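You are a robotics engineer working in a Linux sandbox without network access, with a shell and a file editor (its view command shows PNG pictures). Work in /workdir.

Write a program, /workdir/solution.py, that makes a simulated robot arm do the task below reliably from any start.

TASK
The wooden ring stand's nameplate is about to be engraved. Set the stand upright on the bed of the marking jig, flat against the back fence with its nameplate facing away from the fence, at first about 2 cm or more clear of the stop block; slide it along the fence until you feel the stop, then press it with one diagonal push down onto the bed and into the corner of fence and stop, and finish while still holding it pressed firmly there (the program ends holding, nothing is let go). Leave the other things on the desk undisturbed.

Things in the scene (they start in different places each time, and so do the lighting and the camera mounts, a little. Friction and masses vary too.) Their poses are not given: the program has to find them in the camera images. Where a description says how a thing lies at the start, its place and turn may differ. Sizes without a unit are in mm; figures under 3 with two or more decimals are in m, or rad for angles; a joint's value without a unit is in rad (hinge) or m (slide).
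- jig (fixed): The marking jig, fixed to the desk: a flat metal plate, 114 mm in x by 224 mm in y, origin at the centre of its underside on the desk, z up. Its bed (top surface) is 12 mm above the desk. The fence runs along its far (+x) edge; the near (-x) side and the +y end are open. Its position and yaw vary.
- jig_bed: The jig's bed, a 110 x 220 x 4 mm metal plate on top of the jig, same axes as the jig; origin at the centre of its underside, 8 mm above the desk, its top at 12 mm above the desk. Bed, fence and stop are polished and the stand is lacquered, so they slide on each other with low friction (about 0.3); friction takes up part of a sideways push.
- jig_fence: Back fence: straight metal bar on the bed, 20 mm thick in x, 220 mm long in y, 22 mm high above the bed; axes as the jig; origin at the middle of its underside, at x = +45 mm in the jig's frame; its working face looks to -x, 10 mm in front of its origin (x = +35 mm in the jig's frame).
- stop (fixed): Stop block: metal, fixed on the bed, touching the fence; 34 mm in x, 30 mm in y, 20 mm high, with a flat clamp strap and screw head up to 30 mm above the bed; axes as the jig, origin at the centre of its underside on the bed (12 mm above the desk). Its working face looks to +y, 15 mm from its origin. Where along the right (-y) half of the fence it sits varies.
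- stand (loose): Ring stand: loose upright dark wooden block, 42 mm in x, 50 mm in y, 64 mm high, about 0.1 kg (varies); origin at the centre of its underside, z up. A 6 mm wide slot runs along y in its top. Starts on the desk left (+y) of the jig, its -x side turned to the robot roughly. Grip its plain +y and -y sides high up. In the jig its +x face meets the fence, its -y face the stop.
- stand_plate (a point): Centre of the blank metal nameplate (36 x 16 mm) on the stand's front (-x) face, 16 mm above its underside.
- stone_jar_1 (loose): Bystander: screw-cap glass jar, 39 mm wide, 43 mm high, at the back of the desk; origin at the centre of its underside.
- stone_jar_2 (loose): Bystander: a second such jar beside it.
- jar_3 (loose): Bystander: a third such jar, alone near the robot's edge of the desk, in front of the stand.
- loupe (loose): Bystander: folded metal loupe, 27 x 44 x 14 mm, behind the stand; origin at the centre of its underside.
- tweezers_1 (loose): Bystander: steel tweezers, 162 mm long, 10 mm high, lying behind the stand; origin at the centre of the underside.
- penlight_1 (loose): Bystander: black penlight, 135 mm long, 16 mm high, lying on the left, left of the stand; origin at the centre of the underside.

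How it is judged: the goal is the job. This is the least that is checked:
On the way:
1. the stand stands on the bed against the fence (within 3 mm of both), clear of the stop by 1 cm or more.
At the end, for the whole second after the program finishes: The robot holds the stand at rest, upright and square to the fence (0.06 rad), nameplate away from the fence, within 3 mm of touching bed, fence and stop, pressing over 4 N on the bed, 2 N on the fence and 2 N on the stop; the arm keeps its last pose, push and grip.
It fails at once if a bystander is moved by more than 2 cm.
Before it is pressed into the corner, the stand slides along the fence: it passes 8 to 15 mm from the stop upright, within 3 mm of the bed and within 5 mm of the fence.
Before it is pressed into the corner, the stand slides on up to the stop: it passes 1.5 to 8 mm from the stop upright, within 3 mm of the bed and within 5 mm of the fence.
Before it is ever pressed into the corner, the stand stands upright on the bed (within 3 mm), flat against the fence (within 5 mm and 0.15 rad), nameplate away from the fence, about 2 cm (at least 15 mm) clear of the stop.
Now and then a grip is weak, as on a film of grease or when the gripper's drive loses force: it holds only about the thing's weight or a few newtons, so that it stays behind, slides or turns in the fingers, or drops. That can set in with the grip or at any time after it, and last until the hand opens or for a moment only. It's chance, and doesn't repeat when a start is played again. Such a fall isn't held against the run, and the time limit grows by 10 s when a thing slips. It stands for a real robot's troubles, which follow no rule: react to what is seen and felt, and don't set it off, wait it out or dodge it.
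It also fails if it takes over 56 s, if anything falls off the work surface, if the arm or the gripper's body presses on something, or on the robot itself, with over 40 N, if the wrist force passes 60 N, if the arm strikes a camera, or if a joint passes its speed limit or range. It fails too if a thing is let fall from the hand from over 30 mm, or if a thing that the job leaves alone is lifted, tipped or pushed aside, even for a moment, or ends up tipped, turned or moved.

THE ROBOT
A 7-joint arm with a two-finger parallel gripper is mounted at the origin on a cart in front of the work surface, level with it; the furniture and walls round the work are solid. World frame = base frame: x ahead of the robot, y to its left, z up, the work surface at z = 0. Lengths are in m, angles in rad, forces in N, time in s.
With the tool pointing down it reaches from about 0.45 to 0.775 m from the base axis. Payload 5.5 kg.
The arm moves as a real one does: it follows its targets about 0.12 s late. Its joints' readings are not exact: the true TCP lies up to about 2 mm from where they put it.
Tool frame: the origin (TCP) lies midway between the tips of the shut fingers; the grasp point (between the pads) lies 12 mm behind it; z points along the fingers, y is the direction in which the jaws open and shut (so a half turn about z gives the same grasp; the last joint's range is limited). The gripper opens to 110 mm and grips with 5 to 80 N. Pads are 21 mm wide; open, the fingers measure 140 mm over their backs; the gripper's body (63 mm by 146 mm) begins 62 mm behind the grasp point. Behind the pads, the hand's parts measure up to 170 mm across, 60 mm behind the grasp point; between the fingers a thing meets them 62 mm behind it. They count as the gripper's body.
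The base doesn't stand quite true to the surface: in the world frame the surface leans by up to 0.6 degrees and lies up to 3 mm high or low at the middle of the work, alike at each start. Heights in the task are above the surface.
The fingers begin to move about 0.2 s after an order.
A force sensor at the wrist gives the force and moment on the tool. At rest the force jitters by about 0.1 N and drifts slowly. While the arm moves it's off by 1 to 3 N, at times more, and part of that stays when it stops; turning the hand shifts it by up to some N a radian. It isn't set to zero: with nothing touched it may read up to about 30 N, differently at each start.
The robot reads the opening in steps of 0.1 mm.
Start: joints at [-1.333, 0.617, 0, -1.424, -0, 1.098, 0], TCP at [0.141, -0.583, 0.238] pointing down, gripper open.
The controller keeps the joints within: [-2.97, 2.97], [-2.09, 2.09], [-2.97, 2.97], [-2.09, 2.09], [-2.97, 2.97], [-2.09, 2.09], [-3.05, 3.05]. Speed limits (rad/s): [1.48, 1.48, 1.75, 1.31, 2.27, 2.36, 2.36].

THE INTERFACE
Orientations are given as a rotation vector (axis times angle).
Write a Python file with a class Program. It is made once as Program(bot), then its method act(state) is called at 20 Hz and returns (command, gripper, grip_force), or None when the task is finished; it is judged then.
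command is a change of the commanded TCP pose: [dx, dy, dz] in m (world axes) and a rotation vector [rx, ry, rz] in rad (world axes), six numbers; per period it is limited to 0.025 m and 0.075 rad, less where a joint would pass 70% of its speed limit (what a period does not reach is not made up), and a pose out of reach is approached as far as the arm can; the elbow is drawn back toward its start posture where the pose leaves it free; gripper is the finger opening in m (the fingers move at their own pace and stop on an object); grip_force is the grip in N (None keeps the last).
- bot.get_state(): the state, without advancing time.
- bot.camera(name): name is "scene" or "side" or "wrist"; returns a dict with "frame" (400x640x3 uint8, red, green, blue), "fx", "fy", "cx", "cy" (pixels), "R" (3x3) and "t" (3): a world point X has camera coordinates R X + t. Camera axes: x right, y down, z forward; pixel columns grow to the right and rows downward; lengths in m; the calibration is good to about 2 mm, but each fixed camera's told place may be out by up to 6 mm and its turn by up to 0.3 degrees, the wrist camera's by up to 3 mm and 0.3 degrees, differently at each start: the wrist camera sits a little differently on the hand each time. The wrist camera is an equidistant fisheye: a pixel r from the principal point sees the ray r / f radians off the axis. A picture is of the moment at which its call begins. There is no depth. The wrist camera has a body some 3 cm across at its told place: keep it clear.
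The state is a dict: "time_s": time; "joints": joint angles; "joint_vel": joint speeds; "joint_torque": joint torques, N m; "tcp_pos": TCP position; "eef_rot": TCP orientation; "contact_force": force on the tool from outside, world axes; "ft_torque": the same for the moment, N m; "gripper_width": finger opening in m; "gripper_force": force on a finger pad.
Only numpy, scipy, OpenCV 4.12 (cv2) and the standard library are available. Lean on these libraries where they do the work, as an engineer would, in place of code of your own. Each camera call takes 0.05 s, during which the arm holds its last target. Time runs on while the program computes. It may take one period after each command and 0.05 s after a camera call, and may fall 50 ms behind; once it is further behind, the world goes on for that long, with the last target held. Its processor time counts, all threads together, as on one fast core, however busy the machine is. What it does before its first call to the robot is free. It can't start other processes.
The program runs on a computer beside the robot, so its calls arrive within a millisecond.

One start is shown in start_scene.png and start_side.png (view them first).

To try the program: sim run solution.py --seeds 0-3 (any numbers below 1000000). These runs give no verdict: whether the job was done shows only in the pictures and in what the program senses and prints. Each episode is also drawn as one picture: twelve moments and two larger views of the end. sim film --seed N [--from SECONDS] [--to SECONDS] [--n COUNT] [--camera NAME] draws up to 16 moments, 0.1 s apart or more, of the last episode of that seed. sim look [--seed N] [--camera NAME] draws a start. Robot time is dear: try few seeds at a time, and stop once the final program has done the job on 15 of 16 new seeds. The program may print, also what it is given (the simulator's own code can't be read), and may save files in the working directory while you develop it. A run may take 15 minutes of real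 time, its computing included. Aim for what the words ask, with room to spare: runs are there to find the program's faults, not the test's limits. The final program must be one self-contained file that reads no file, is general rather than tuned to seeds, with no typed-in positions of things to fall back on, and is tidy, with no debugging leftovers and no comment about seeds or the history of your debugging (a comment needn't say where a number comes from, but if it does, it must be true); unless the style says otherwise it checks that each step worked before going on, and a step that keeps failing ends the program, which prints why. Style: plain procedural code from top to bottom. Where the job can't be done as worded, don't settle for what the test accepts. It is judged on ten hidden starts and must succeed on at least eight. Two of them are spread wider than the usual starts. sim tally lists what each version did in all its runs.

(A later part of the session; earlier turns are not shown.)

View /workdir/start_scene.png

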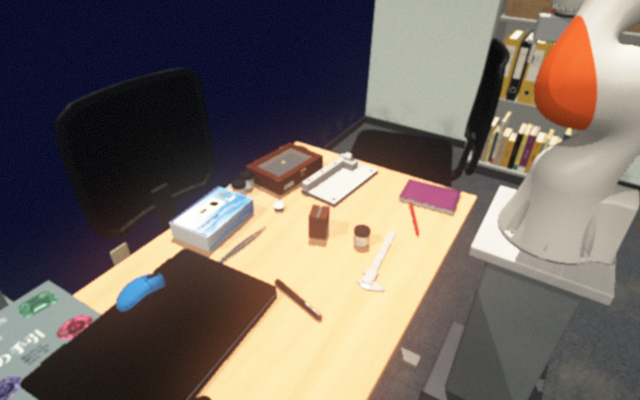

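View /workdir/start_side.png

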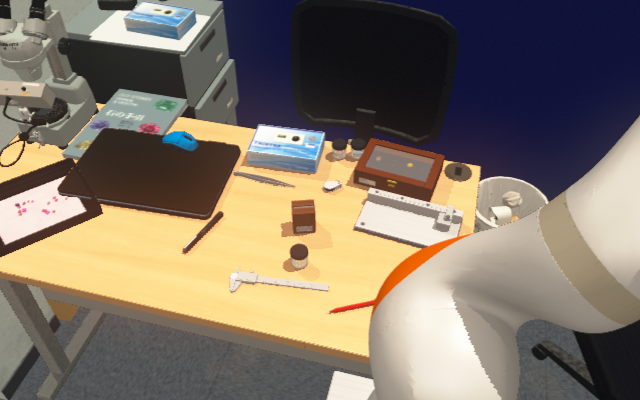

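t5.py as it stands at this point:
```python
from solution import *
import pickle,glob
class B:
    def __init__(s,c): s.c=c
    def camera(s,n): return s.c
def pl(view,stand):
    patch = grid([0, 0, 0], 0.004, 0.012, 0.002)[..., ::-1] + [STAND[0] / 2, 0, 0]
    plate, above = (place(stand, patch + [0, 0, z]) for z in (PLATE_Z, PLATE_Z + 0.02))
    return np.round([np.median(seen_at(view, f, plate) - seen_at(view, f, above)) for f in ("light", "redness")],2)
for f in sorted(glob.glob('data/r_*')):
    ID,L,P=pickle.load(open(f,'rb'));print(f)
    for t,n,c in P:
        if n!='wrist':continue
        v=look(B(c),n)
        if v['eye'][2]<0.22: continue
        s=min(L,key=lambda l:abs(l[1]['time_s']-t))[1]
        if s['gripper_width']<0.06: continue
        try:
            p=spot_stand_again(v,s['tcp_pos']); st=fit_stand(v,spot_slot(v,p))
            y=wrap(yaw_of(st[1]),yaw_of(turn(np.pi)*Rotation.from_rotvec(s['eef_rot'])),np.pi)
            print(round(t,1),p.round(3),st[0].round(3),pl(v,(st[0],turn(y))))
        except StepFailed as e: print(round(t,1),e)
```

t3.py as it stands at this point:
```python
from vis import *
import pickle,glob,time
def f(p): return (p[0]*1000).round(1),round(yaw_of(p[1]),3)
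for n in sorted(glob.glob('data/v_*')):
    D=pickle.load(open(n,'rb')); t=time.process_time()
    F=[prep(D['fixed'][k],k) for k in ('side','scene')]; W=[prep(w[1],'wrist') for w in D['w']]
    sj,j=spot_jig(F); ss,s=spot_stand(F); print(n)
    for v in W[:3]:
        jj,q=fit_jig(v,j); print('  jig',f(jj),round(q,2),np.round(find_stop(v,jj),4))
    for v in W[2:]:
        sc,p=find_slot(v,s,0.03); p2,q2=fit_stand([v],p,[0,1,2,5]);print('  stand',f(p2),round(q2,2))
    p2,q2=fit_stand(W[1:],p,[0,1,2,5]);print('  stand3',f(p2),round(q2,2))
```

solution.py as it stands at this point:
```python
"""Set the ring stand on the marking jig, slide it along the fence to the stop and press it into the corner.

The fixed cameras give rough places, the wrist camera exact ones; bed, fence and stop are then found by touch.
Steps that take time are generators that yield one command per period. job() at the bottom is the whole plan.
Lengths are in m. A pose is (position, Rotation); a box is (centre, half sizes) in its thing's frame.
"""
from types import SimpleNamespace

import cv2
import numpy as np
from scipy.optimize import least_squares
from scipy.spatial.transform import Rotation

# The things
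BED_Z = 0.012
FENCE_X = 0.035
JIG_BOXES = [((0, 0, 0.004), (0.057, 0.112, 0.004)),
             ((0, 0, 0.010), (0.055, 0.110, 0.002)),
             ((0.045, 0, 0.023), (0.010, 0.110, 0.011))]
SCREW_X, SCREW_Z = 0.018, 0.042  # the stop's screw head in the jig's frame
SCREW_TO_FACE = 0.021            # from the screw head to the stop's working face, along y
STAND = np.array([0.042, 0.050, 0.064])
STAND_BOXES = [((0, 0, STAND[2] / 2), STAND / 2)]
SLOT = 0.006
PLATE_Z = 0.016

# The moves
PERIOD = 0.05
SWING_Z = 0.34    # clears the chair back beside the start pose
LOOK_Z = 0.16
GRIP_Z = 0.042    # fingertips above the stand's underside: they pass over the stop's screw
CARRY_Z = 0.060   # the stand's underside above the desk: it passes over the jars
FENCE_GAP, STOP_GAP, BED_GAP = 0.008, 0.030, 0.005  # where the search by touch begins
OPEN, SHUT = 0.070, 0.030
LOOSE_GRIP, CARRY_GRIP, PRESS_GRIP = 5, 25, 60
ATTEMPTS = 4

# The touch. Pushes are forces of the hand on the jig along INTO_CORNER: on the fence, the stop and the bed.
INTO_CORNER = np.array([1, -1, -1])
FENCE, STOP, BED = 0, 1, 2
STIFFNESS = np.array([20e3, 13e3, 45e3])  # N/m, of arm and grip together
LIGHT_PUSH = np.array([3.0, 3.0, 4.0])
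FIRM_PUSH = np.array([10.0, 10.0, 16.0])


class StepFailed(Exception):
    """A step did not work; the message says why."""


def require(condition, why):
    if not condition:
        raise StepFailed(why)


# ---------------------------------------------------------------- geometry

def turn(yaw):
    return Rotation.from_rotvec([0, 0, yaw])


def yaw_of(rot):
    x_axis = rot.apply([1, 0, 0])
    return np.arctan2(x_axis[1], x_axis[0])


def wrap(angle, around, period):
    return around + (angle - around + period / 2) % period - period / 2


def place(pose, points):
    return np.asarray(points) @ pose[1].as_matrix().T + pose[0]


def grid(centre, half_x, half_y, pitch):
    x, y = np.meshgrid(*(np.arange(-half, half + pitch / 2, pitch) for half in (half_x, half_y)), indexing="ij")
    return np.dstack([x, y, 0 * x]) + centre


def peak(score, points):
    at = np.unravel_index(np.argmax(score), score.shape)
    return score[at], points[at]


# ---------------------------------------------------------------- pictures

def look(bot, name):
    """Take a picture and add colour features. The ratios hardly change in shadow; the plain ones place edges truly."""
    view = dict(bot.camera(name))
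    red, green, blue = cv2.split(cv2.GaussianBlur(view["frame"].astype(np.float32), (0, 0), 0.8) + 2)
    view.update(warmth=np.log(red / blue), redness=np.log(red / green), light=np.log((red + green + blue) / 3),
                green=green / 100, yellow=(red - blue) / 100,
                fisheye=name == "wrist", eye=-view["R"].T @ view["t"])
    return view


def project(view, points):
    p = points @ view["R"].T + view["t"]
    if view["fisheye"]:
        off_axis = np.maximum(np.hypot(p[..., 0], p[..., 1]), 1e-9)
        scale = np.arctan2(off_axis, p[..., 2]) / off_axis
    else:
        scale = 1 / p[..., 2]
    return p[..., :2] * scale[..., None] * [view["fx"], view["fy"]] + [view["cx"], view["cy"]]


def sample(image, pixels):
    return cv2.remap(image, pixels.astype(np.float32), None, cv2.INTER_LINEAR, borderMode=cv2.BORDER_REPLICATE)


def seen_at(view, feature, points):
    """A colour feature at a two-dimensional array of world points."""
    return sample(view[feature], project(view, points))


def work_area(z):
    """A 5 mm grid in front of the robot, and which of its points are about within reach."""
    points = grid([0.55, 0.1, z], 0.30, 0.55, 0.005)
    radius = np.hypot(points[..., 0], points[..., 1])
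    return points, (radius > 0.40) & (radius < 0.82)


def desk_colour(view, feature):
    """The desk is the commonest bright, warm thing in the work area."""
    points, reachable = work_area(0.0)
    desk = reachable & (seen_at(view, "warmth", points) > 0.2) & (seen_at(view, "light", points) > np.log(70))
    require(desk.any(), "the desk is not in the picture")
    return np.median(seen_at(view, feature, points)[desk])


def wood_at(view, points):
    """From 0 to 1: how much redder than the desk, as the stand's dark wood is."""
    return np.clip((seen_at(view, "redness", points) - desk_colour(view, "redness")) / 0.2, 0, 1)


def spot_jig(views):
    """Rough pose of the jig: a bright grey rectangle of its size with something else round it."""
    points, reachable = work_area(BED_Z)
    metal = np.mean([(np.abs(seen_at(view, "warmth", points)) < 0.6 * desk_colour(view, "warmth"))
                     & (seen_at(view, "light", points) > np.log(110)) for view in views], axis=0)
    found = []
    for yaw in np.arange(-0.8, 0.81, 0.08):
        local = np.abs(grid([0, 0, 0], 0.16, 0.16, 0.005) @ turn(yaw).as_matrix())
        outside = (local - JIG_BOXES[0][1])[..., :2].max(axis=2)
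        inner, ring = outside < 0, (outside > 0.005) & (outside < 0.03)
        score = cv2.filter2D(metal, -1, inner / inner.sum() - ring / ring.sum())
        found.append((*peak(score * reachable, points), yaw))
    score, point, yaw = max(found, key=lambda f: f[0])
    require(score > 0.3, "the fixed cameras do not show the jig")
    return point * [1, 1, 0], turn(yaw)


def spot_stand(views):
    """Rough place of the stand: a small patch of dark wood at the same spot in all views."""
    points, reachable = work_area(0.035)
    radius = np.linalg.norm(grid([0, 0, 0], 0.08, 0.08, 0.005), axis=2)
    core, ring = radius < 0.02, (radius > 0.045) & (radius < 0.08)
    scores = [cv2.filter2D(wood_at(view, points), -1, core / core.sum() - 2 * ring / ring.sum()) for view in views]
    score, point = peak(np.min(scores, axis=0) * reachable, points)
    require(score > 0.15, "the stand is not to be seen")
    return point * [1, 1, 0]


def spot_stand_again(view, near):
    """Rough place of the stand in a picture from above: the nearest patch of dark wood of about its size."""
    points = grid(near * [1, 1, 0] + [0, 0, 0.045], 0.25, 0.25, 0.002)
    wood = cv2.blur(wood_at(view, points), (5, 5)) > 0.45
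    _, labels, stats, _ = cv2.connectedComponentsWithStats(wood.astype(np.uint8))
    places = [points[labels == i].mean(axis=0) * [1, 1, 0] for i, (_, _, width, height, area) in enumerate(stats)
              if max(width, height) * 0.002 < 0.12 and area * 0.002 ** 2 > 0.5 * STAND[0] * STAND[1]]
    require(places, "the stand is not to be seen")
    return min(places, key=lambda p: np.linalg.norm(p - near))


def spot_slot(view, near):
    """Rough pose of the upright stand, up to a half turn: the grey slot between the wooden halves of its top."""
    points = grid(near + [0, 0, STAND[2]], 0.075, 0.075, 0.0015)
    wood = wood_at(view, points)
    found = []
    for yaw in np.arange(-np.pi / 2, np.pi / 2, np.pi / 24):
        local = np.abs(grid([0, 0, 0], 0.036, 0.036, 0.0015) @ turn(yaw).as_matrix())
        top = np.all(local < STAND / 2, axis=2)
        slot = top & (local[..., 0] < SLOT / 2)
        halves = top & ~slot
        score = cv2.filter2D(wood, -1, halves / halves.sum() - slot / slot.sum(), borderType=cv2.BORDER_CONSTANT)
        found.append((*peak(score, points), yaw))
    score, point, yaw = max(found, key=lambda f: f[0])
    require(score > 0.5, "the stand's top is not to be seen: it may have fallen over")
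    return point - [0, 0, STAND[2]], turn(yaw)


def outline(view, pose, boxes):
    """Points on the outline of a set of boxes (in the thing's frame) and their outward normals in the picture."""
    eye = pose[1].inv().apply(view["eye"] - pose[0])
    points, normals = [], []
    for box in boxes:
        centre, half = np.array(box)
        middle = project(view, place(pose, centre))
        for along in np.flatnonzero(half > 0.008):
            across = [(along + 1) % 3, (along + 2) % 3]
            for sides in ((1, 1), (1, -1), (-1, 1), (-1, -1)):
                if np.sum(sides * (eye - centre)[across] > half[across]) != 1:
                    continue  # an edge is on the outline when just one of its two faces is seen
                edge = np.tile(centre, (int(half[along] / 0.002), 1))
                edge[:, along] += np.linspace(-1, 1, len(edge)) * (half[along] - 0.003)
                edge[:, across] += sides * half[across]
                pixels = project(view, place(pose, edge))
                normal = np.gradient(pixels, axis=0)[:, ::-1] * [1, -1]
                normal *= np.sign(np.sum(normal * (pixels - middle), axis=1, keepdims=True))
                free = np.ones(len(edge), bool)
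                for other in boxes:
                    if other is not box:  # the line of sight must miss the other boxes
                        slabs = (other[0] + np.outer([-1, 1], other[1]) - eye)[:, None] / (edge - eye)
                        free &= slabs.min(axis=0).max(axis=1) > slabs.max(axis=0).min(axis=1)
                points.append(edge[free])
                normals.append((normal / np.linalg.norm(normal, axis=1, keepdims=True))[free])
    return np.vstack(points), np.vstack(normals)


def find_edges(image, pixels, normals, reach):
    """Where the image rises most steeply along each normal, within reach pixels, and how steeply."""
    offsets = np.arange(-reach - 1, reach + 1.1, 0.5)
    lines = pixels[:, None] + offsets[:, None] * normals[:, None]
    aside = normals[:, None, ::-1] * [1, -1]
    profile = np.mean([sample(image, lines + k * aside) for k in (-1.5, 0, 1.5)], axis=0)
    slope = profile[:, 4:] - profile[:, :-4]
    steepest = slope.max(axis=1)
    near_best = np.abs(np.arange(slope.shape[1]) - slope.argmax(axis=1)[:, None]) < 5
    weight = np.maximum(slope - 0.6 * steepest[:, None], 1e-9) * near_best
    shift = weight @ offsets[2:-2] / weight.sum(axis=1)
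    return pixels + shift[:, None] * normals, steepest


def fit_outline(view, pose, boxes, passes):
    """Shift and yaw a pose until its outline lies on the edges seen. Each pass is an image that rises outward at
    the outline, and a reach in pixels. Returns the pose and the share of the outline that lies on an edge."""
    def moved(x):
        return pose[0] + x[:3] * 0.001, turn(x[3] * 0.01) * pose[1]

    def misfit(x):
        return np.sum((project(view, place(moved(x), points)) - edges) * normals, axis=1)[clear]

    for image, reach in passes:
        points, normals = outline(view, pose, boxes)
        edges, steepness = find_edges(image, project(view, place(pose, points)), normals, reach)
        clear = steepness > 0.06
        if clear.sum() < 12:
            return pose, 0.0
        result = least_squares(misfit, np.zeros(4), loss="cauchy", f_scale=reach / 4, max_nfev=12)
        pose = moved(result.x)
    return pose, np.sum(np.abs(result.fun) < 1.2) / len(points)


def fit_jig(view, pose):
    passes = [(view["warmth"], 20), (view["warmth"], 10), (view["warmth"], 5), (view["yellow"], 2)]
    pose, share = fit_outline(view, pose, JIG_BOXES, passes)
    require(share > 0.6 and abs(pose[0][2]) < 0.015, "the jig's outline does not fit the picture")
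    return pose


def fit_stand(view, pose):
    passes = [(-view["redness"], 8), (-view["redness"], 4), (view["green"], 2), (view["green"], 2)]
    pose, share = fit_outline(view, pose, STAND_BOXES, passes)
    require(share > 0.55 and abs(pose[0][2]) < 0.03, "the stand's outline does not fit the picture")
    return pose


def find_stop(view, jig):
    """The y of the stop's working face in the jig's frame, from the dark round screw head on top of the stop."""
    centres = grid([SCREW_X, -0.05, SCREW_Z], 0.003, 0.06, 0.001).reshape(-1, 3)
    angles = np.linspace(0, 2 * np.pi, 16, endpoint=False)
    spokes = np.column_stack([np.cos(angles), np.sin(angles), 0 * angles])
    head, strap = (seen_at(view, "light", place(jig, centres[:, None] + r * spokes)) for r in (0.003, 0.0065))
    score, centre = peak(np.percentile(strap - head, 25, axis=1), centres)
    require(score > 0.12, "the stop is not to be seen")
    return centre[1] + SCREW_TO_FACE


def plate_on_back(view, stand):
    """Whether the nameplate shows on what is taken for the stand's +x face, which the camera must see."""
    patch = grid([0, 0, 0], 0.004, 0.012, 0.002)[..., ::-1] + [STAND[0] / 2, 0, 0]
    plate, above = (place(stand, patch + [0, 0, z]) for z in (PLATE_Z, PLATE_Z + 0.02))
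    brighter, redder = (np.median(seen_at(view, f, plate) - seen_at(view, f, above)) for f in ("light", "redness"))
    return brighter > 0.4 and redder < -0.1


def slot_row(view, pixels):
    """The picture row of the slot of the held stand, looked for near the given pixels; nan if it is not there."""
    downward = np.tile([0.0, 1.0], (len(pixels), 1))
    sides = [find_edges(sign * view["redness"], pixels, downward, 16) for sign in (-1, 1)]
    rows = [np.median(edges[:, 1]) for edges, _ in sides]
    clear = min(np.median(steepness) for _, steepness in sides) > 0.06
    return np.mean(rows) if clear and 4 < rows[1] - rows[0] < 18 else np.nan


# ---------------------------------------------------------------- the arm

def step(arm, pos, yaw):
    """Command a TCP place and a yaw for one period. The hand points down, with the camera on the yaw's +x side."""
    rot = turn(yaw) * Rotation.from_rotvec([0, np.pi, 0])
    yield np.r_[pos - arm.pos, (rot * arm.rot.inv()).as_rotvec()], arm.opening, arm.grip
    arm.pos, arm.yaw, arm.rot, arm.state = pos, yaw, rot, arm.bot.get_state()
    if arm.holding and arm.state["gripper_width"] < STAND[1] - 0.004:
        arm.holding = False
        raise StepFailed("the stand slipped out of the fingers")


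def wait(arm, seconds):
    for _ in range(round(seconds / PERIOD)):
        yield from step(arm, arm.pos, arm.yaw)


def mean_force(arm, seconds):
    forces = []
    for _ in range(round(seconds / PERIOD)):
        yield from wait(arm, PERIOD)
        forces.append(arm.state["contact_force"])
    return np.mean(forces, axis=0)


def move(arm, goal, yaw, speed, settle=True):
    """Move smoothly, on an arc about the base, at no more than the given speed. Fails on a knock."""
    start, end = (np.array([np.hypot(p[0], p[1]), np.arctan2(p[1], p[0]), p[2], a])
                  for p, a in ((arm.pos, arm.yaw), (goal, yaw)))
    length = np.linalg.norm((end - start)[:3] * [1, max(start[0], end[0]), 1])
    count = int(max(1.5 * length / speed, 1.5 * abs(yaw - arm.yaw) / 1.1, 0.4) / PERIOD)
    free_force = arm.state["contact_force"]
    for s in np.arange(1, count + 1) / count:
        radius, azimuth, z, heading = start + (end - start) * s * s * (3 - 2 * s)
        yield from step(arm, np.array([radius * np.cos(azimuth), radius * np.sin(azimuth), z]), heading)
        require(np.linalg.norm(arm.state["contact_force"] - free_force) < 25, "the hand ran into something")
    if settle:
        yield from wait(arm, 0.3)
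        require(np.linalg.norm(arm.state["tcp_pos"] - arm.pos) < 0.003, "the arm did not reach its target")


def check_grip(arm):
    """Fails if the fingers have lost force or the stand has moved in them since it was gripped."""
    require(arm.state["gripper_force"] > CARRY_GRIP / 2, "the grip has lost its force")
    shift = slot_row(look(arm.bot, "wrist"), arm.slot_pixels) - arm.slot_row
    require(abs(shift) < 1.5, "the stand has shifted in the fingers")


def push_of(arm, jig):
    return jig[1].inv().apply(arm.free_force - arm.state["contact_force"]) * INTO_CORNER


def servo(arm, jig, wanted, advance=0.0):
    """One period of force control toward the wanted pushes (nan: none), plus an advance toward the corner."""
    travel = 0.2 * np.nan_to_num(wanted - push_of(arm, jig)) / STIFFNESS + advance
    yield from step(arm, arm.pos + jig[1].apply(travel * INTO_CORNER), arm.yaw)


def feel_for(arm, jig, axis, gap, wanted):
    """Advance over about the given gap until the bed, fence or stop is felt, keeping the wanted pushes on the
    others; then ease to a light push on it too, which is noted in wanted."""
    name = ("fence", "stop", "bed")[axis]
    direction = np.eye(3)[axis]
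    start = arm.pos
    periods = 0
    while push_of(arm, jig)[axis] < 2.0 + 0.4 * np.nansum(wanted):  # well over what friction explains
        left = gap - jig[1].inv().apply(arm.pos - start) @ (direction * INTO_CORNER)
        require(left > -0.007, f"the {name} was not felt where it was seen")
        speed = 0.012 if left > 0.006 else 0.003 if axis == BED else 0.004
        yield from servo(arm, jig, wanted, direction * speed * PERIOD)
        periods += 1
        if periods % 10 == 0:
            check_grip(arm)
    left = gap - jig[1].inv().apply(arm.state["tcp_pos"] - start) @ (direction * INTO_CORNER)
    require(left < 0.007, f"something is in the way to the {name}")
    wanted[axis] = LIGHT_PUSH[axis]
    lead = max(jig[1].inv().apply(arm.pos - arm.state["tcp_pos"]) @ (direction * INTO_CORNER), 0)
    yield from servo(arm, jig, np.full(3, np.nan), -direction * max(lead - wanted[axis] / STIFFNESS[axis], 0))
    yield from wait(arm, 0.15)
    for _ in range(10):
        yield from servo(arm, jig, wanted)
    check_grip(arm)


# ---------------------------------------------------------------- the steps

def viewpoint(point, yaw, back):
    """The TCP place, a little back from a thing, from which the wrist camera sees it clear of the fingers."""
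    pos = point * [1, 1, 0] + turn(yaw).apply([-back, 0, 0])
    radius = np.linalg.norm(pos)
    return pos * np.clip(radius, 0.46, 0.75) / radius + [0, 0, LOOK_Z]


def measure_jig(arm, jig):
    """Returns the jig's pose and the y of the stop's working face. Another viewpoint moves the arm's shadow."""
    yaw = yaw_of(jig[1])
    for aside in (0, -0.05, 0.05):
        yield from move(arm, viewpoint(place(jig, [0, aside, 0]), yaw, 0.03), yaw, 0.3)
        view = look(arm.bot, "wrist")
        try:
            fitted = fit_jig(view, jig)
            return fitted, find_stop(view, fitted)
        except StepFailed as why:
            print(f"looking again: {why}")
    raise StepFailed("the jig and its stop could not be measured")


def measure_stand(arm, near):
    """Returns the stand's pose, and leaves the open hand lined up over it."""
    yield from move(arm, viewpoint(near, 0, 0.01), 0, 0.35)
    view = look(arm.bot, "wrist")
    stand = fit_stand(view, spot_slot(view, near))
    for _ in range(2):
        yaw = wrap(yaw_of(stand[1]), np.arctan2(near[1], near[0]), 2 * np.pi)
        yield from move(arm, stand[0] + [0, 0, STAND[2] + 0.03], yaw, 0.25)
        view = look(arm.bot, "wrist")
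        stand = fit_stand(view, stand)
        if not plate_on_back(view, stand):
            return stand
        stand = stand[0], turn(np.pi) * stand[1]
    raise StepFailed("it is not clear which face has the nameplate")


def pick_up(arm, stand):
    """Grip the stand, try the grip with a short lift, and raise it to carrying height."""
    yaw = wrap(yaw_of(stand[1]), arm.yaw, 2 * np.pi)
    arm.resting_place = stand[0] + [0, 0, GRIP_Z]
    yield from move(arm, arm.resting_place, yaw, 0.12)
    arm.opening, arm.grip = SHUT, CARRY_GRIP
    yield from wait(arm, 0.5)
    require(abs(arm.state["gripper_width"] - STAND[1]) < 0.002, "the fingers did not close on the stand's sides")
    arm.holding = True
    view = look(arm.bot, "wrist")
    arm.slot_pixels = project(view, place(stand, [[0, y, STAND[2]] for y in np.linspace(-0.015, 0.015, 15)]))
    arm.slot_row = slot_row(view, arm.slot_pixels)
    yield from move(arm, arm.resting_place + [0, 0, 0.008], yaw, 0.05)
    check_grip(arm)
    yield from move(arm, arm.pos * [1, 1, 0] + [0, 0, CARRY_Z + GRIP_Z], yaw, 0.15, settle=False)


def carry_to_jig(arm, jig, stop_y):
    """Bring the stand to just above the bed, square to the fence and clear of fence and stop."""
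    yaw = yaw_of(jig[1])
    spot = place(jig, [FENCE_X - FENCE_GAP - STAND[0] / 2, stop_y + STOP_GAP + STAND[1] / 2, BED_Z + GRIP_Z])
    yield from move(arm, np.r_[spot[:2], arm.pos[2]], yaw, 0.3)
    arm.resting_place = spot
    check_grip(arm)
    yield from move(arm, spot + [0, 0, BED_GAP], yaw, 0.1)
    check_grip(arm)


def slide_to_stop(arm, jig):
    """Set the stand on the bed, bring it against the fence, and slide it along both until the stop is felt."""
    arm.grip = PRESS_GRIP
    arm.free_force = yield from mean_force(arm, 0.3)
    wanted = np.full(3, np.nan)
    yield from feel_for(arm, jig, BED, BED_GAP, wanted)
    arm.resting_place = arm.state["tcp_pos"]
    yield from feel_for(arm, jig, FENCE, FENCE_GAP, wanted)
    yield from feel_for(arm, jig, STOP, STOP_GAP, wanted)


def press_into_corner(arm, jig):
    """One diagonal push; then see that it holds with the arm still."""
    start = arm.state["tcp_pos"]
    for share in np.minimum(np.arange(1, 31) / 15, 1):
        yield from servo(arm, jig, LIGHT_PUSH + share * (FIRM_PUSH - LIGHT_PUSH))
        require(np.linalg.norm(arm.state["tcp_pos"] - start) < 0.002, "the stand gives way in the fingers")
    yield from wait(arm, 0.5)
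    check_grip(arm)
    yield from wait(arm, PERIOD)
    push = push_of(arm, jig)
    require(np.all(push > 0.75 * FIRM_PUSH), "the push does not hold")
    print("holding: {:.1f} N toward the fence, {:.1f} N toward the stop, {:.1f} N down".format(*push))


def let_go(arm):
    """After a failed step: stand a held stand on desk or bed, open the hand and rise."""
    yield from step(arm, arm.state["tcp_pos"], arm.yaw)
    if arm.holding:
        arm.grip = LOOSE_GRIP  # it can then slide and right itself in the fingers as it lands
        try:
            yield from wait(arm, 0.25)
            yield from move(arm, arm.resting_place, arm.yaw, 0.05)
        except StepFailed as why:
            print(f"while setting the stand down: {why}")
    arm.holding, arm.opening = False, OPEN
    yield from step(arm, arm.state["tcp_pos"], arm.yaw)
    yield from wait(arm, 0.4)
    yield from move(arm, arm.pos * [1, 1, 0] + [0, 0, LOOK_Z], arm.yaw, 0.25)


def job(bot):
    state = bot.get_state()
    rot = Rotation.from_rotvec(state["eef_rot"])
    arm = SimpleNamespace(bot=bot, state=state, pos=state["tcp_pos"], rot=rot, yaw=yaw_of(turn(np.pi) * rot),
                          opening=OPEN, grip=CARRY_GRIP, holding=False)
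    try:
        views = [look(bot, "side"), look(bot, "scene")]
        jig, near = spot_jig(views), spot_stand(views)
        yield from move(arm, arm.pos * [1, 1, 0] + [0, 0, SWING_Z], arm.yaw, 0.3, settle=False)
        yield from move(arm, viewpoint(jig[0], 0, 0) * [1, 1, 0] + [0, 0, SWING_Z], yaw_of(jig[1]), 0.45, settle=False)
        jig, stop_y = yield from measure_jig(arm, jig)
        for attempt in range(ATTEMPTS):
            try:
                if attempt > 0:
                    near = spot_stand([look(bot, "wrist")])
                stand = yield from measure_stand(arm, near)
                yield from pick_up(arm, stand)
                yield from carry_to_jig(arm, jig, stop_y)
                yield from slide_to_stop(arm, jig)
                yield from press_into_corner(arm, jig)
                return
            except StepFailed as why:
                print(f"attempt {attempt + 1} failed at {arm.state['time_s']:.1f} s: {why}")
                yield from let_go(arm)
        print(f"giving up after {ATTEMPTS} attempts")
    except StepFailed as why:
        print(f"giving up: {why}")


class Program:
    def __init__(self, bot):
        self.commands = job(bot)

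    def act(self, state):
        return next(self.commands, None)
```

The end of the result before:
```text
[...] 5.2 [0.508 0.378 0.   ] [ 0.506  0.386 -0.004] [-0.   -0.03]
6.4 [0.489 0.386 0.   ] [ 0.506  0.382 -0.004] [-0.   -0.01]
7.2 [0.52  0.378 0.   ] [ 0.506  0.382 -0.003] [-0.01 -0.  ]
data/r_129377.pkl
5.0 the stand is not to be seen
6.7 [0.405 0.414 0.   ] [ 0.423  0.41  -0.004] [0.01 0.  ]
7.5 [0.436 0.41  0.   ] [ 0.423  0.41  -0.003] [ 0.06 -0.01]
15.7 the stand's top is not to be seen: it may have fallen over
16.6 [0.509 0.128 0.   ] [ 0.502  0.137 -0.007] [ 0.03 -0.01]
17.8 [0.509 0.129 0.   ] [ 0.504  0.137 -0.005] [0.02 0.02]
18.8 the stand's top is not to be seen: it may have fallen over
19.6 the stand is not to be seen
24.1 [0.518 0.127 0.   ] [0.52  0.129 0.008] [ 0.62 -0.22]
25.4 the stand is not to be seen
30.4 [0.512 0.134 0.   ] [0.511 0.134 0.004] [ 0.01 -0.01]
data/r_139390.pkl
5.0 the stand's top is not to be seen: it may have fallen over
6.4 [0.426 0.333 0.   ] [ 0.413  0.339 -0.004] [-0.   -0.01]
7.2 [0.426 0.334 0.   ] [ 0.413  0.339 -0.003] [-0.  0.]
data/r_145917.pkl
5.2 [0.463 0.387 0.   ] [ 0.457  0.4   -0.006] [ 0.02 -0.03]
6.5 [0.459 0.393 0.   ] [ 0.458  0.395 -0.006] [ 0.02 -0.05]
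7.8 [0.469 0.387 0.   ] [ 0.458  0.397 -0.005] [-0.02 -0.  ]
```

```bash
cd /workdir; cat > t6.py <<'E'
from solution import *
import pickle,glob
class B:
    def __init__(s,c): s.c=c
    def camera(s,n): return s.c
ID,L,P=pickle.load(open('data/r_129377.pkl','rb'));I=[]
for t,n,c in P:
    if round(t) in (5,16,19,20,25,30):
        v=look(B(c),n); print(t,desk_colour(v,'redness'))
        I.append(cv2.applyColorMap(np.clip(v['redness']*400+20,0,255).astype(np.uint8),cv2.COLORMAP_JET))
cv2.imwrite('m.png',np.vstack([np.hstack(I[k:k+3]) for k in (0,3)]))
E
python3 t6.py
```

View /workdir/m.png

```text
4.95 0.22862998
15.65 0.22481139
18.8 0.22929502
19.55 0.23127526
25.4 0.2219728
30.35 0.19520347
```

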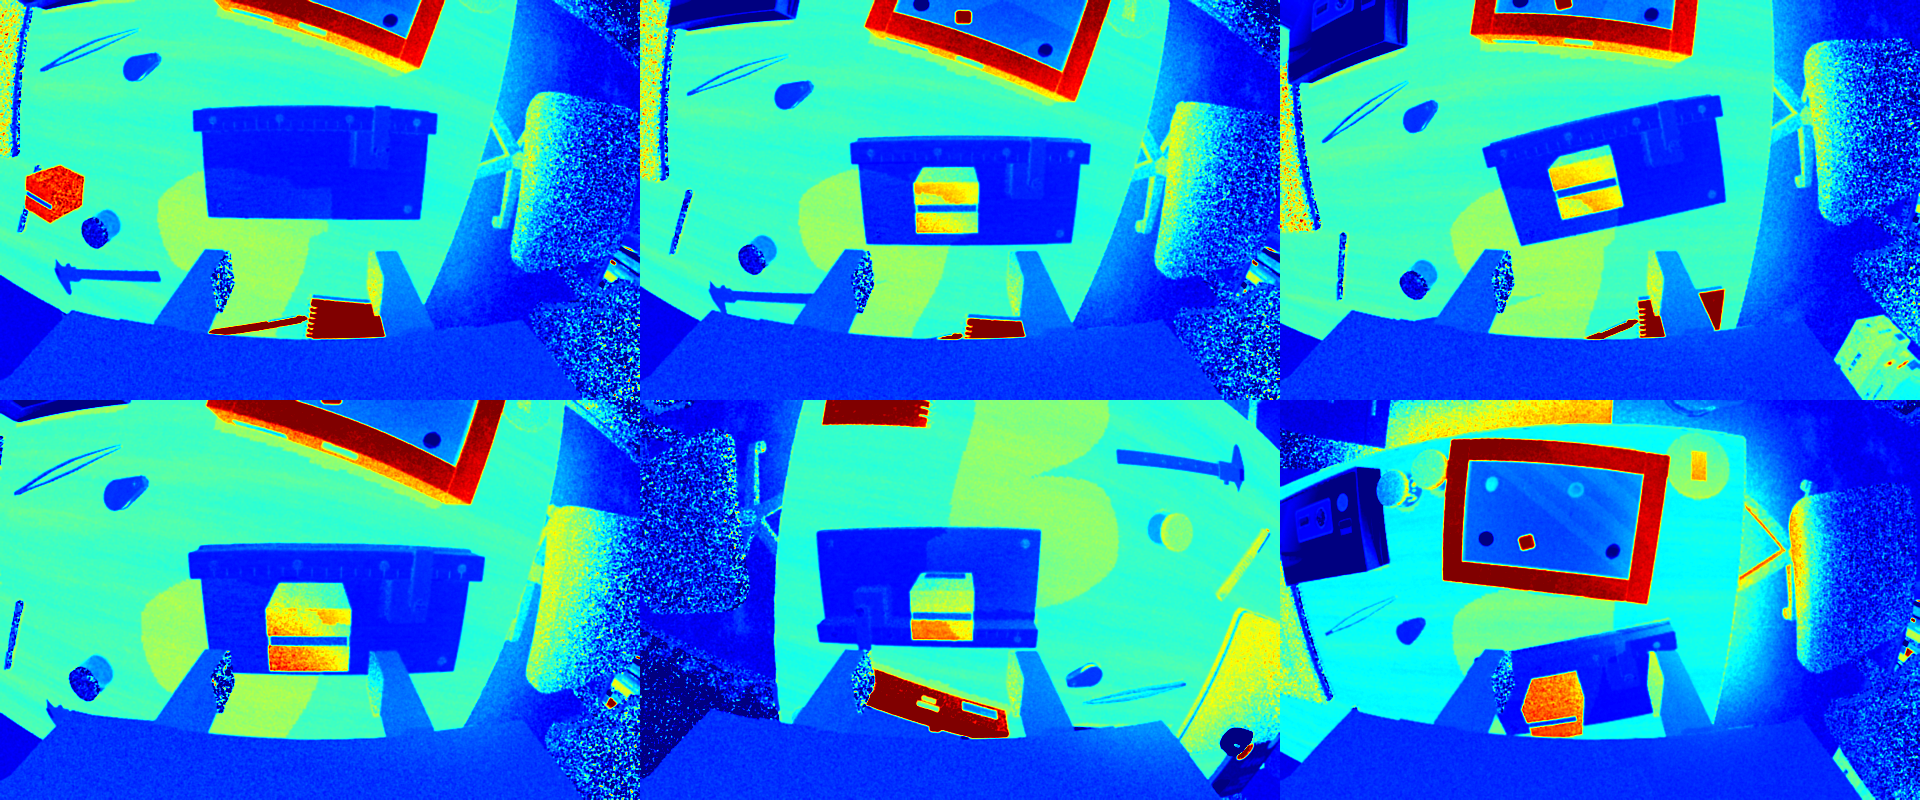

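```bash
cd /workdir; python3 - <<'E'
s=open('solution.py').read()
a=s.index('def spot_stand_again'); b=s.index('def outline(')
s=s[:a]+'''def spot_slot(view, near):
    """Rough pose of the upright stand, up to a half turn: the grey slot between the wooden halves of its top."""
    points = grid(near * [1, 1, 0] + [0, 0, STAND[2]], 0.15, 0.15, 0.0015)
    redder, brighter = (seen_at(view, f, points) - desk_colour(view, f) for f in ("redness", "light"))
    wood = np.clip((redder - 0.15 * np.maximum(brighter, -1)) / 0.25, -0.5, 1)  # darkness counts: glare pales the red
    found = []
    for yaw in np.arange(-np.pi / 2, np.pi / 2, np.pi / 24):
        local = grid([0, 0, 0], 0.045, 0.045, 0.0015) @ turn(yaw).as_matrix()
        outside = (np.abs(local) - STAND / 2).max(axis=2)
        top, ring = outside < 0, (outside > 0.003) & (outside < 0.012)
        parts = [top & (local[..., 0] > SLOT / 2), top & (local[..., 0] < -SLOT / 2),
                 top & (np.abs(local[..., 0]) < SLOT / 2), ring]
        back, front, slot, around = (cv2.filter2D(wood, -1, part / part.sum()) for part in parts)
        found.append((*peak(np.minimum(back, front) - 0.6 * np.maximum(slot, 0) - 0.4 * np.maximum(around, 0), points), yaw))
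    score, point, yaw = max(found, key=lambda f: f[0])
    print(round(score,2),end=' ')
    require(score > 0.45, "the stand's top is not to be seen: it may have fallen over")
    return point - [0, 0, STAND[2]], turn(yaw)


'''+s[b:]
open('solution.py','w').write(s)
s=open('t5.py').read()
s=s.replace("p=spot_stand_again(v,s['tcp_pos']); st=fit_stand(v,spot_slot(v,p))","import time;t0=time.process_time();p=spot_slot(v,s['tcp_pos']); st=fit_stand(v,p);p=p[0]").replace("turn(y))))","turn(y))),round(time.process_time()-t0,2))")
s+='''
for n in sorted(glob.glob('data/v_*')):
    D=pickle.load(open(n,'rb'));print(n)
    for s,c in D['w']:
        v=look(B(c),'wrist')
        try:
            p=spot_slot(v,s['tcp_pos']); st=fit_stand(v,p); print(p[0].round(3),st[0].round(3))
        except StepFailed as e: print(e)
'''
open('t5.py','w').write(s)
E
python3 t5.py
```

```text
data/r_119575.pkl
0.34 5.2 the stand's top is not to be seen: it may have fallen over
0.82 6.4 [0.508 0.381 0.   ] [ 0.506  0.382 -0.004] [-0.   -0.01] 0.32
0.81 7.2 [0.509 0.382 0.   ] [ 0.506  0.382 -0.003] [-0.01 -0.  ] 0.27
data/r_129377.pkl
0.36 5.0 the stand's top is not to be seen: it may have fallen over
0.83 6.7 [0.426 0.411 0.   ] [ 0.423  0.41  -0.004] [0.01 0.  ] 0.31
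0.7 7.5 [0.426 0.412 0.   ] [ 0.423  0.41  -0.003] [ 0.06 -0.01] 0.31
0.9 15.7 [0.513 0.133 0.   ] [0.515 0.133 0.006] [0.01 0.  ] 0.29
0.69 16.6 the stand's outline does not fit the picture
0.64 17.8 the stand's outline does not fit the picture
0.88 18.8 [0.514 0.134 0.   ] [0.516 0.133 0.008] [ 0.03 -0.01] 0.28
0.93 19.6 [0.512 0.132 0.   ] [0.515 0.132 0.007] [ 0.05 -0.  ] 0.29
0.93 24.1 [0.523 0.13  0.   ] [0.52  0.129 0.008] [ 0.62 -0.22] 0.28
0.87 25.4 [0.522 0.131 0.   ] [0.52  0.129 0.007] [ 0.48 -0.17] 0.33
0.75 30.4 [0.509 0.136 0.   ] [0.511 0.134 0.004] [ 0.01 -0.01] 0.34
data/r_139390.pkl
0.26 5.0 the stand's top is not to be seen: it may have fallen over
0.85 6.4 [0.414 0.337 0.   ] [ 0.413  0.339 -0.004] [-0.   -0.01] 0.3
0.86 7.2 [0.414 0.337 0.   ] [ 0.413  0.339 -0.003] [-0.  0.] 0.31
data/r_145917.pkl
0.67 5.2 the stand's outline does not fit the picture
0.9 6.5 [0.46  0.395 0.   ] [ 0.458  0.395 -0.006] [ 0.02 -0.05] 0.32
0.9 7.8 [0.461 0.395 0.   ] [ 0.458  0.397 -0.005] [-0.02 -0.  ] 0.27
data/v_119575.pkl
0.67 the stand's outline does not fit the picture
0.64 the stand's outline does not fit the picture
0.82 [0.508 0.381 0.   ] [ 0.505  0.383 -0.006]
0.8 [0.507 0.38  0.   ] [ 0.506  0.382 -0.004]
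data/v_120378.pkl
0.55 the stand's outline does not fit the picture
0.55 the stand's outline does not fit the picture
0.36 the stand's top is not to be seen: it may have fallen over
0.39 the stand's top is not to be seen: it may have fallen over
data/v_129377.pkl
0.6 the stand's outline does not fit the picture
0.59 the stand's outline does not fit the picture
0.69 [0.425 0.411 0.   ] [ 0.421  0.412 -0.005]
0.63 [0.424 0.408 0.   ] [ 0.421  0.411 -0.004]
data/v_139390.pkl
0.68 the stand's outline does not fit the picture
0.67 the stand's outline does not fit the picture
0.86 [0.415 0.339 0.   ] [ 0.411  0.339 -0.005]
0.85 [0.415 0.341 0.   ] [ 0.411  0.338 -0.004]
data/v_143832.pkl
0.59 [0.65  0.073 0.   ] [ 0.651  0.066 -0.011]
0.6 the stand's outline does not fit the picture
0.49 [0.544 0.456 0.   ] [ 0.542  0.46  -0.008]
0.55 [0.543 0.456 0.   ] [ 0.543  0.46  -0.007]
data/v_145917.pkl
0.69 the stand's outline does not fit the picture
0.69 the stand's outline does not fit the picture
0.87 [0.46  0.393 0.   ] [ 0.456  0.396 -0.007]
0.89 [0.46  0.393 0.   ] [ 0.457  0.395 -0.006]
```

```bash
cd /workdir; python3 - <<'E'
s=open('solution.py').read()
a=s.index('def spot_slot'); b=s.index('def outline(')
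s=s[:a]+'''def spot_slots(view, near, radius):
    """Likely rough poses of the upright stand, up to a half turn: a grey slot between two wooden halves."""
    points = grid(near * [1, 1, 0] + [0, 0, STAND[2]], radius, radius, 0.0015)
    redness = np.clip(seen_at(view, "redness", points), 0, 0.45)
    yaws = np.arange(-np.pi / 2, np.pi / 2, np.pi / 24)
    scores = []
    for yaw in yaws:
        local = grid([0, 0, 0], 0.042, 0.042, 0.0015) @ turn(yaw).as_matrix()
        outside = (np.abs(local) - STAND / 2).max(axis=2)
        top, ring = outside < 0, (outside > 0.002) & (outside < 0.009)
        parts = [top & (local[..., 0] > SLOT / 2), top & (local[..., 0] < -SLOT / 2),
                 top & (np.abs(local[..., 0]) < SLOT / 2), ring]
        back, front, slot, around = (cv2.filter2D(redness, -1, part / part.sum()) for part in parts)
        halves = np.minimum(back, front)
        scores.append(np.minimum(halves - slot, halves - (slot + around) / 2))
    score, best_yaw = np.max(scores, axis=0), yaws[np.argmax(scores, axis=0)]
    peaks = (score == cv2.dilate(score, np.ones((31, 31)))) & (score > 0.12)
    order = np.argsort(-score[peaks])[:4]
    print(score[peaks][order].round(2),end=' ')
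    return [(point * [1, 1, 0], turn(yaw)) for point, yaw in zip(points[peaks][order], best_yaw[peaks][order])]


'''+s[b:]
open('solution.py','w').write(s)
E
cat > t5.py <<'E'
from solution import *
import pickle,glob
class B:
    def __init__(s,c): s.c=c
    def camera(s,n): return s.c
def test(view,p):
    out=[]
    for c in spot_slots(view,p,0.15):
        passes = [(-view["redness"], 8), (-view["redness"], 4), (view["green"], 2), (view["green"], 2)]
        pose, share = fit_outline(view, c, STAND_BOXES, passes)
        out.append(f'{(pose[0]*1000).round()} {share:.2f}')
    print(' | '.join(out))
for f in sorted(glob.glob('data/r_*')):
    ID,L,P=pickle.load(open(f,'rb'));print(f)
    for t,n,c in P:
        if n!='wrist':continue
        v=look(B(c),n)
        s=min(L,key=lambda l:abs(l[1]['time_s']-t))[1]
        if s['gripper_width']>0.06: test(v,s['tcp_pos'])
for n in sorted(glob.glob('data/v_*')):
    D=pickle.load(open(n,'rb'));print(n)
    for s,c in D['w']: test(look(B(c),'wrist'),s['tcp_pos'])
E
python3 t5.py
```

```text
data/r_119575.pkl
[] 
[0.25] [506. 382.  -4.] 1.00
[0.25] [506. 382.  -3.] 1.00
data/r_129377.pkl
[] 
[0.19] [423. 410.  -4.] 0.96
[0.21] [423. 410.  -3.] 0.99
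[0.22 0.13] [515. 133.   6.] 1.00 | [507. 130.   8.] 0.37
[0.2  0.16 0.13 0.12] [502. 137.  -7.] 0.63 | [473. 138.  -2.] 0.21 | [ 808.  234. -271.] 0.30 | [734. 164.  57.] 0.00
[0.21 0.15 0.15] [508. 120.  -4.] 0.28 | [745. 205.  13.] 0.11 | [489. 134.   6.] 0.32
[0.26 0.15] [516. 133.   8.] 1.00 | [662. 104. -68.] 0.43
[0.23] [515. 132.   7.] 1.00
[0.24] [520. 129.   8.] 0.99
[0.18] [520. 129.   7.] 1.00
[0.25 0.15 0.12] [511. 134.   4.] 0.75 | [490. 131.   6.] 0.30 | [761. 106.  49.] 0.45
data/r_139390.pkl
[] 
[0.25] [413. 339.  -4.] 1.00
[0.25] [413. 339.  -3.] 0.99
data/r_145917.pkl
[0.17] [679. 221. -82.] 0.51
[0.26] [458. 395.  -6.] 1.00
[0.26] [458. 397.  -5.] 1.00
data/v_119575.pkl
[0.18] [645.  98.  45.] 0.30
[0.18] [648. 108.  23.] 0.29
[0.25] [505. 383.  -6.] 1.00
[0.26] [506. 382.  -4.] 0.99
data/v_120378.pkl
[0.21] [625.  82. 200.] 0.00
[0.19] [637. 101.  80.] 0.21
[0.19] [497. 277.  -8.] 1.00
[0.22] [497. 276.  -8.] 1.00
data/v_129377.pkl
[0.16] [651. 109.  46.] 0.00
[0.15] [642. 111.  51.] 0.34
[0.21] [421. 412.  -5.] 1.00
[0.19] [421. 411.  -4.] 0.91
data/v_139390.pkl
[0.19] [656. 105. -40.] 0.43
[0.18] [667. 149. -62.] 0.29
[0.25] [411. 339.  -5.] 1.00
[0.25] [411. 338.  -4.] 1.00
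data/v_143832.pkl
[0.2] [637.  89. 108.] 0.33
[0.19] [653.  98.   4.] 0.29
[0.25] [542. 460.  -8.] 1.00
[0.27] [543. 460.  -7.] 1.00
data/v_145917.pkl
[0.18] [644. 108.  44.] 0.33
[0.17] [641. 122.  66.] 0.22
[0.25] [456. 396.  -7.] 1.00
[0.26] [457. 395.  -6.] 1.00
```

```bash
cd /workdir; python3 - <<'E'
s=open('solution.py').read()
s=s.replace("    print(score[peaks][order].round(2),end=' ')\n","")
a=s.index('def fit_stand'); b=s.index('def find_stop')
s=s[:a]+'''def fit_stand(view, guesses):
    """The pose that fits best, of those that stand on desk or bed."""
    passes = [(-view["redness"], 8), (-view["redness"], 4), (view["green"], 2), (view["green"], 2)]
    fits = [fit_outline(view, guess, STAND_BOXES, passes) for guess in guesses]
    fits = [(pose, share) for pose, share in fits if share > 0.65 and -0.018 < pose[0][2] < 0.025]
    require(fits, "no upright stand is to be seen")
    return max(fits, key=lambda fit: fit[1])[0]


'''+s[b:]
a=s.index('    patch = grid([0, 0, 0], 0.004'); b=s.index('def slot_row')
s=s[:a]+'''    patch = grid([0, 0, 0], 0.004, 0.001, 0.001)[..., ::-1] + [STAND[0] / 2, 0, PLATE_Z]
    plate, beside = (place(stand, np.vstack([patch + [0, y, 0], patch - [0, y, 0]])) for y in (0.012, 0.0215))
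    brighter, redder = (np.median(seen_at(view, f, plate) - seen_at(view, f, beside)) for f in ("light", "redness"))
    return brighter > 0.3 and redder < -0.08


'''+s[b:]
a=s.index('def measure_stand'); b=s.index('def pick_up')
s=s[:a]+'''def search_stand(arm, near, yaw):
    """The pose of the stand round about a place, with the half turn that is nearest to the given yaw."""
    for aside in ([0, 0, 0], [-0.05, 0.08, 0], [-0.05, -0.08, 0]):
        yield from move(arm, viewpoint(near + aside, yaw, 0.01), yaw, 0.35)
        view = look(arm.bot, "wrist")
        try:
            pos, rot = fit_stand(view, spot_slots(view, near, 0.13))
            return pos, turn(wrap(yaw_of(rot), yaw, np.pi))
        except StepFailed as why:
            print(f"looking again: {why}")
    raise StepFailed("the stand was not found upright")


def line_up(arm, stand):
    """Bring the open hand over the stand, camera away from the nameplate, and measure the pose from close by."""
    for _ in range(2):
        yaw = wrap(yaw_of(stand[1]), np.arctan2(stand[0][1], stand[0][0]), 2 * np.pi)
        yield from move(arm, stand[0] + [0, 0, STAND[2] + 0.03], yaw, 0.25)
        view = look(arm.bot, "wrist")
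        stand = fit_stand(view, [stand])
        if not plate_on_back(view, stand):
            return stand
        stand = stand[0], turn(np.pi) * stand[1]
    raise StepFailed("it is not clear which face has the nameplate")


'''+s[b:]
s=s.replace('''                if attempt > 0:
                    near = spot_stand([look(bot, "wrist")])
                stand = yield from measure_stand(arm, near)
''','''                stand = yield from search_stand(arm, near, yaw)
                stand = yield from line_up(arm, stand)
''')
s=s.replace('''        jig, near = spot_jig(views), spot_stand(views)
''','''        jig, near, yaw = spot_jig(views), spot_stand(views), 0.0
''')
s=s.replace('''                yield from let_go(arm)
''','''                yield from let_go(arm)
                if arm.resting_place is not None:  # it has been handled, so it is where the hand left it
                    near, yaw = arm.pos, arm.yaw
                    arm.resting_place = None
''').replace("holding=False)","holding=False, resting_place=None)")
open('solution.py','w').write(s)
E
cat > t7.py <<'E'
from solution import *
import pickle,glob
class B:
    def __init__(s,c): s.c=c
    def camera(s,n): return s.c
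for f in sorted(glob.glob('data/r_*')):
    ID,L,P=pickle.load(open(f,'rb'))
    for t,n,c in P:
        if n!='wrist':continue
        view=look(B(c),n)
        s=min(L,key=lambda l:abs(l[1]['time_s']-t))[1]
        if s['gripper_width']<0.06: continue
        try: st=fit_stand(view,spot_slots(view,s['tcp_pos'],.13))
        except StepFailed: continue
        stand=st[0],turn(wrap(yaw_of(st[1]),yaw_of(turn(np.pi)*Rotation.from_rotvec(s['eef_rot'])),np.pi))
        patch = grid([0, 0, 0], 0.004, 0.001, 0.001)[..., ::-1] + [STAND[0] / 2, 0, PLATE_Z]
        plate, beside = (place(stand, np.vstack([patch + [0, y, 0], patch - [0, y, 0]])) for y in (0.012, 0.0215))
        print(round(t,1),np.round([np.median(seen_at(view, f, plate) - seen_at(view, f, beside)) for f in ("light", "redness")],2),plate_on_back(view,stand))
E
python3 t7.py; cat solution.py hook.py > dev.py; sim run dev.py --seeds 4-9 | grep -v "^    fit"
```

```text
6.4 [ 0.03 -0.01] False
7.2 [0.02 0.01] False
6.7 [-0. -0.] False
7.5 [-0.01  0.  ] False
15.7 [-0. -0.] False
18.8 [ 0.01 -0.01] False
19.6 [-0.01  0.01] False
24.1 [ 0.57 -0.2 ] True
25.4 [ 0.48 -0.16] True
30.4 [-0.06  0.  ] False
6.4 [-0.06  0.04] False
7.2 [0.04 0.  ] False
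6.5 [-0.   -0.04] False
7.8 [-0.01 -0.05] False
seed 4: ran (26.3 s, 0.25 s of it while the program computed)
  peaks (forces smoothed over 0.04 s; joint_speed as a share of its limit): {'wrist_N': 20.9, 'joint_speed': 0.43}
  printed:
    id 120378
    felt 2 t 15.4 [ 0.  -0.  -5.8] [ 0.5 -1.   4.2]
    felt 0 t 17.9 [ 7.6  0.1 -0.1] [2.9 0.2 4.5]
    felt 1 t 22.9 [ -0.1 -30.3  -0.2] [3.2 3.1 3.9]
    holding: 10.1 N toward the fence, 10.4 N toward the stop, 16.3 N down
    rows [290.1, 290.1, 290.1, 290.1, 290.1, 290.1, 290.2, 290.1, 290.1, 290.2, 290.2, 290.1, 290.1, 290.2, 290.1, 290.2, 290.1, 290.1, 290.1, 290.1, 290.1, 290.1]
seed 5: ran (28.52 s, 0.28 s of it while the program computed)
  peaks (forces smoothed over 0.04 s; joint_speed as a share of its limit): {'wrist_N': 21.02, 'joint_speed': 0.48}
  printed:
    id 143832
    felt 2 t 17.9 [ 0.   0.  -6.7] [ 0.9 -0.6  4. ]
    felt 0 t 20.3 [ 6.9  0.  -0. ] [ 2.6 -0.   4.3]
    felt 1 t 25.1 [  0.1 -29.7  -0.1] [3.2 3.1 3.9]
    holding: 10.2 N toward the fence, 10.7 N toward the stop, 15.9 N down
    rows [290.2, 290.2, 290.2, 290.4, 290.4, 290.3, 290.4, 290.4, 290.4, 290.4, 290.4, 290.4, 290.4, 290.4, 290.4, 290.4, 290.4, 290.4, 290.4, 290.4, 290.4, 290.4]
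seed 6: ran (26.08 s, 0.23 s of it while the program computed)
  peaks (forces smoothed over 0.04 s; joint_speed as a share of its limit): {'wrist_N': 20.92, 'joint_speed': 0.45}
  printed:
    id 134297
    felt 2 t 15.5 [ 0.  -0.  -6.3] [ 0.7 -0.4  4.3]
    felt 0 t 17.9 [ 7.3  0.  -0. ] [2.9 0.  4.7]
    felt 1 t 22.6 [ -0.1 -29.6  -0.1] [3.3 3.2 3.8]
    holding: 10.1 N toward the fence, 10.2 N toward the stop, 16.2 N down
    rows [289.8, 289.9, 289.9, 289.9, 289.9, 289.9, 289.9, 289.9, 289.9, 289.9, 289.9, 289.9, 289.9, 289.9, 289.9, 289.9, 289.9, 290.0, 289.9, 289.9, 289.9, 289.9]
seed 7: ran (27.97 s, 0.28 s of it while the program computed)
  peaks (forces smoothed over 0.04 s; joint_speed as a share of its limit): {'wrist_N': 20.98, 'joint_speed': 0.44}
  printed:
    id 112360
    felt 2 t 16.8 [ 0.   0.  -6.8] [ 0.9 -0.7  4.2]
    felt 0 t 19.3 [ 7.5  0.1 -0. ] [2.9 0.8 4.1]
    felt 1 t 24.4 [ -0.1 -31.3  -0.1] [3.3 3.2 3.7]
    holding: 10.2 N toward the fence, 10.2 N toward the stop, 15.7 N down
    rows [290.2, 290.2, 290.3, 290.4, 290.3, 290.3, 290.3, 290.4, 290.3, 290.3, 290.3, 290.3, 290.4, 290.3, 290.3, 290.3, 290.3, 290.3, 290.3, 290.3, 290.3, 290.3, 290.4]
seed 8: ran (26.57 s, 0.27 s of it while the program computed)
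  peaks (forces smoothed over 0.04 s; joint_speed as a share of its limit): {'wrist_N': 20.89, 'joint_speed': 0.49}
  printed:
    id 134989
    felt 2 t 15.8 [ 0.  -0.  -6.8] [ 0.9 -0.5  4. ]
    felt 0 t 18.2 [ 7.1  0.  -0. ] [2.7 0.1 4.2]
    felt 1 t 23.1 [  0.1 -30.3  -0.2] [3.  3.2 4. ]
    holding: 9.9 N toward the fence, 10.2 N toward the stop, 16.0 N down
    rows [290.8, 290.7, 290.7, 290.7, 290.7, 290.8, 290.8, 290.8, 290.8, 290.8, 290.7, 290.8, 290.7, 290.7, 290.7, 290.8, 290.7, 290.7, 290.8, 290.7, 290.7, 290.8]
seed 9: ran (25.68 s, 0.23 s of it while the program computed)
  peaks (forces smoothed over 0.04 s; joint_speed as a share of its limit): {'wrist_N': 21.06, 'joint_speed': 0.44}
  printed:
    id 117569
    felt 2 t 15.3 [ 0.  -0.  -5.8] [ 1.4 -0.6  4.4]
    felt 0 t 17.6 [ 6.9  0.  -0. ] [ 2.7 -0.3  4.6]
    felt 1 t 22.2 [  0.  -29.2  -0.2] [3.2 3.2 3.7]
    holding: 10.1 N toward the fence, 10.5 N toward the stop, 16.0 N down
    rows [290.5, 290.5, 290.5, 290.6, 290.6, 290.5, 290.5, 290.5, 290.6, 290.6, 290.6, 290.6, 290.6, 290.6, 290.6, 290.6, 290.5, 290.6, 290.5, 290.7, 290.6]
seed 4 drawn, picture: /workdir/pics/film_20_4.png
seed 5 drawn, picture: /workdir/pics/film_20_5.png
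seed 6 drawn, picture: /workdir/pics/film_20_6.png
seed 7 drawn, picture: /workdir/pics/film_20_7.png
seed 8 drawn, picture: /workdir/pics/film_20_8.png
seed 9 drawn, picture: /workdir/pics/film_20_9.png
6 run
```

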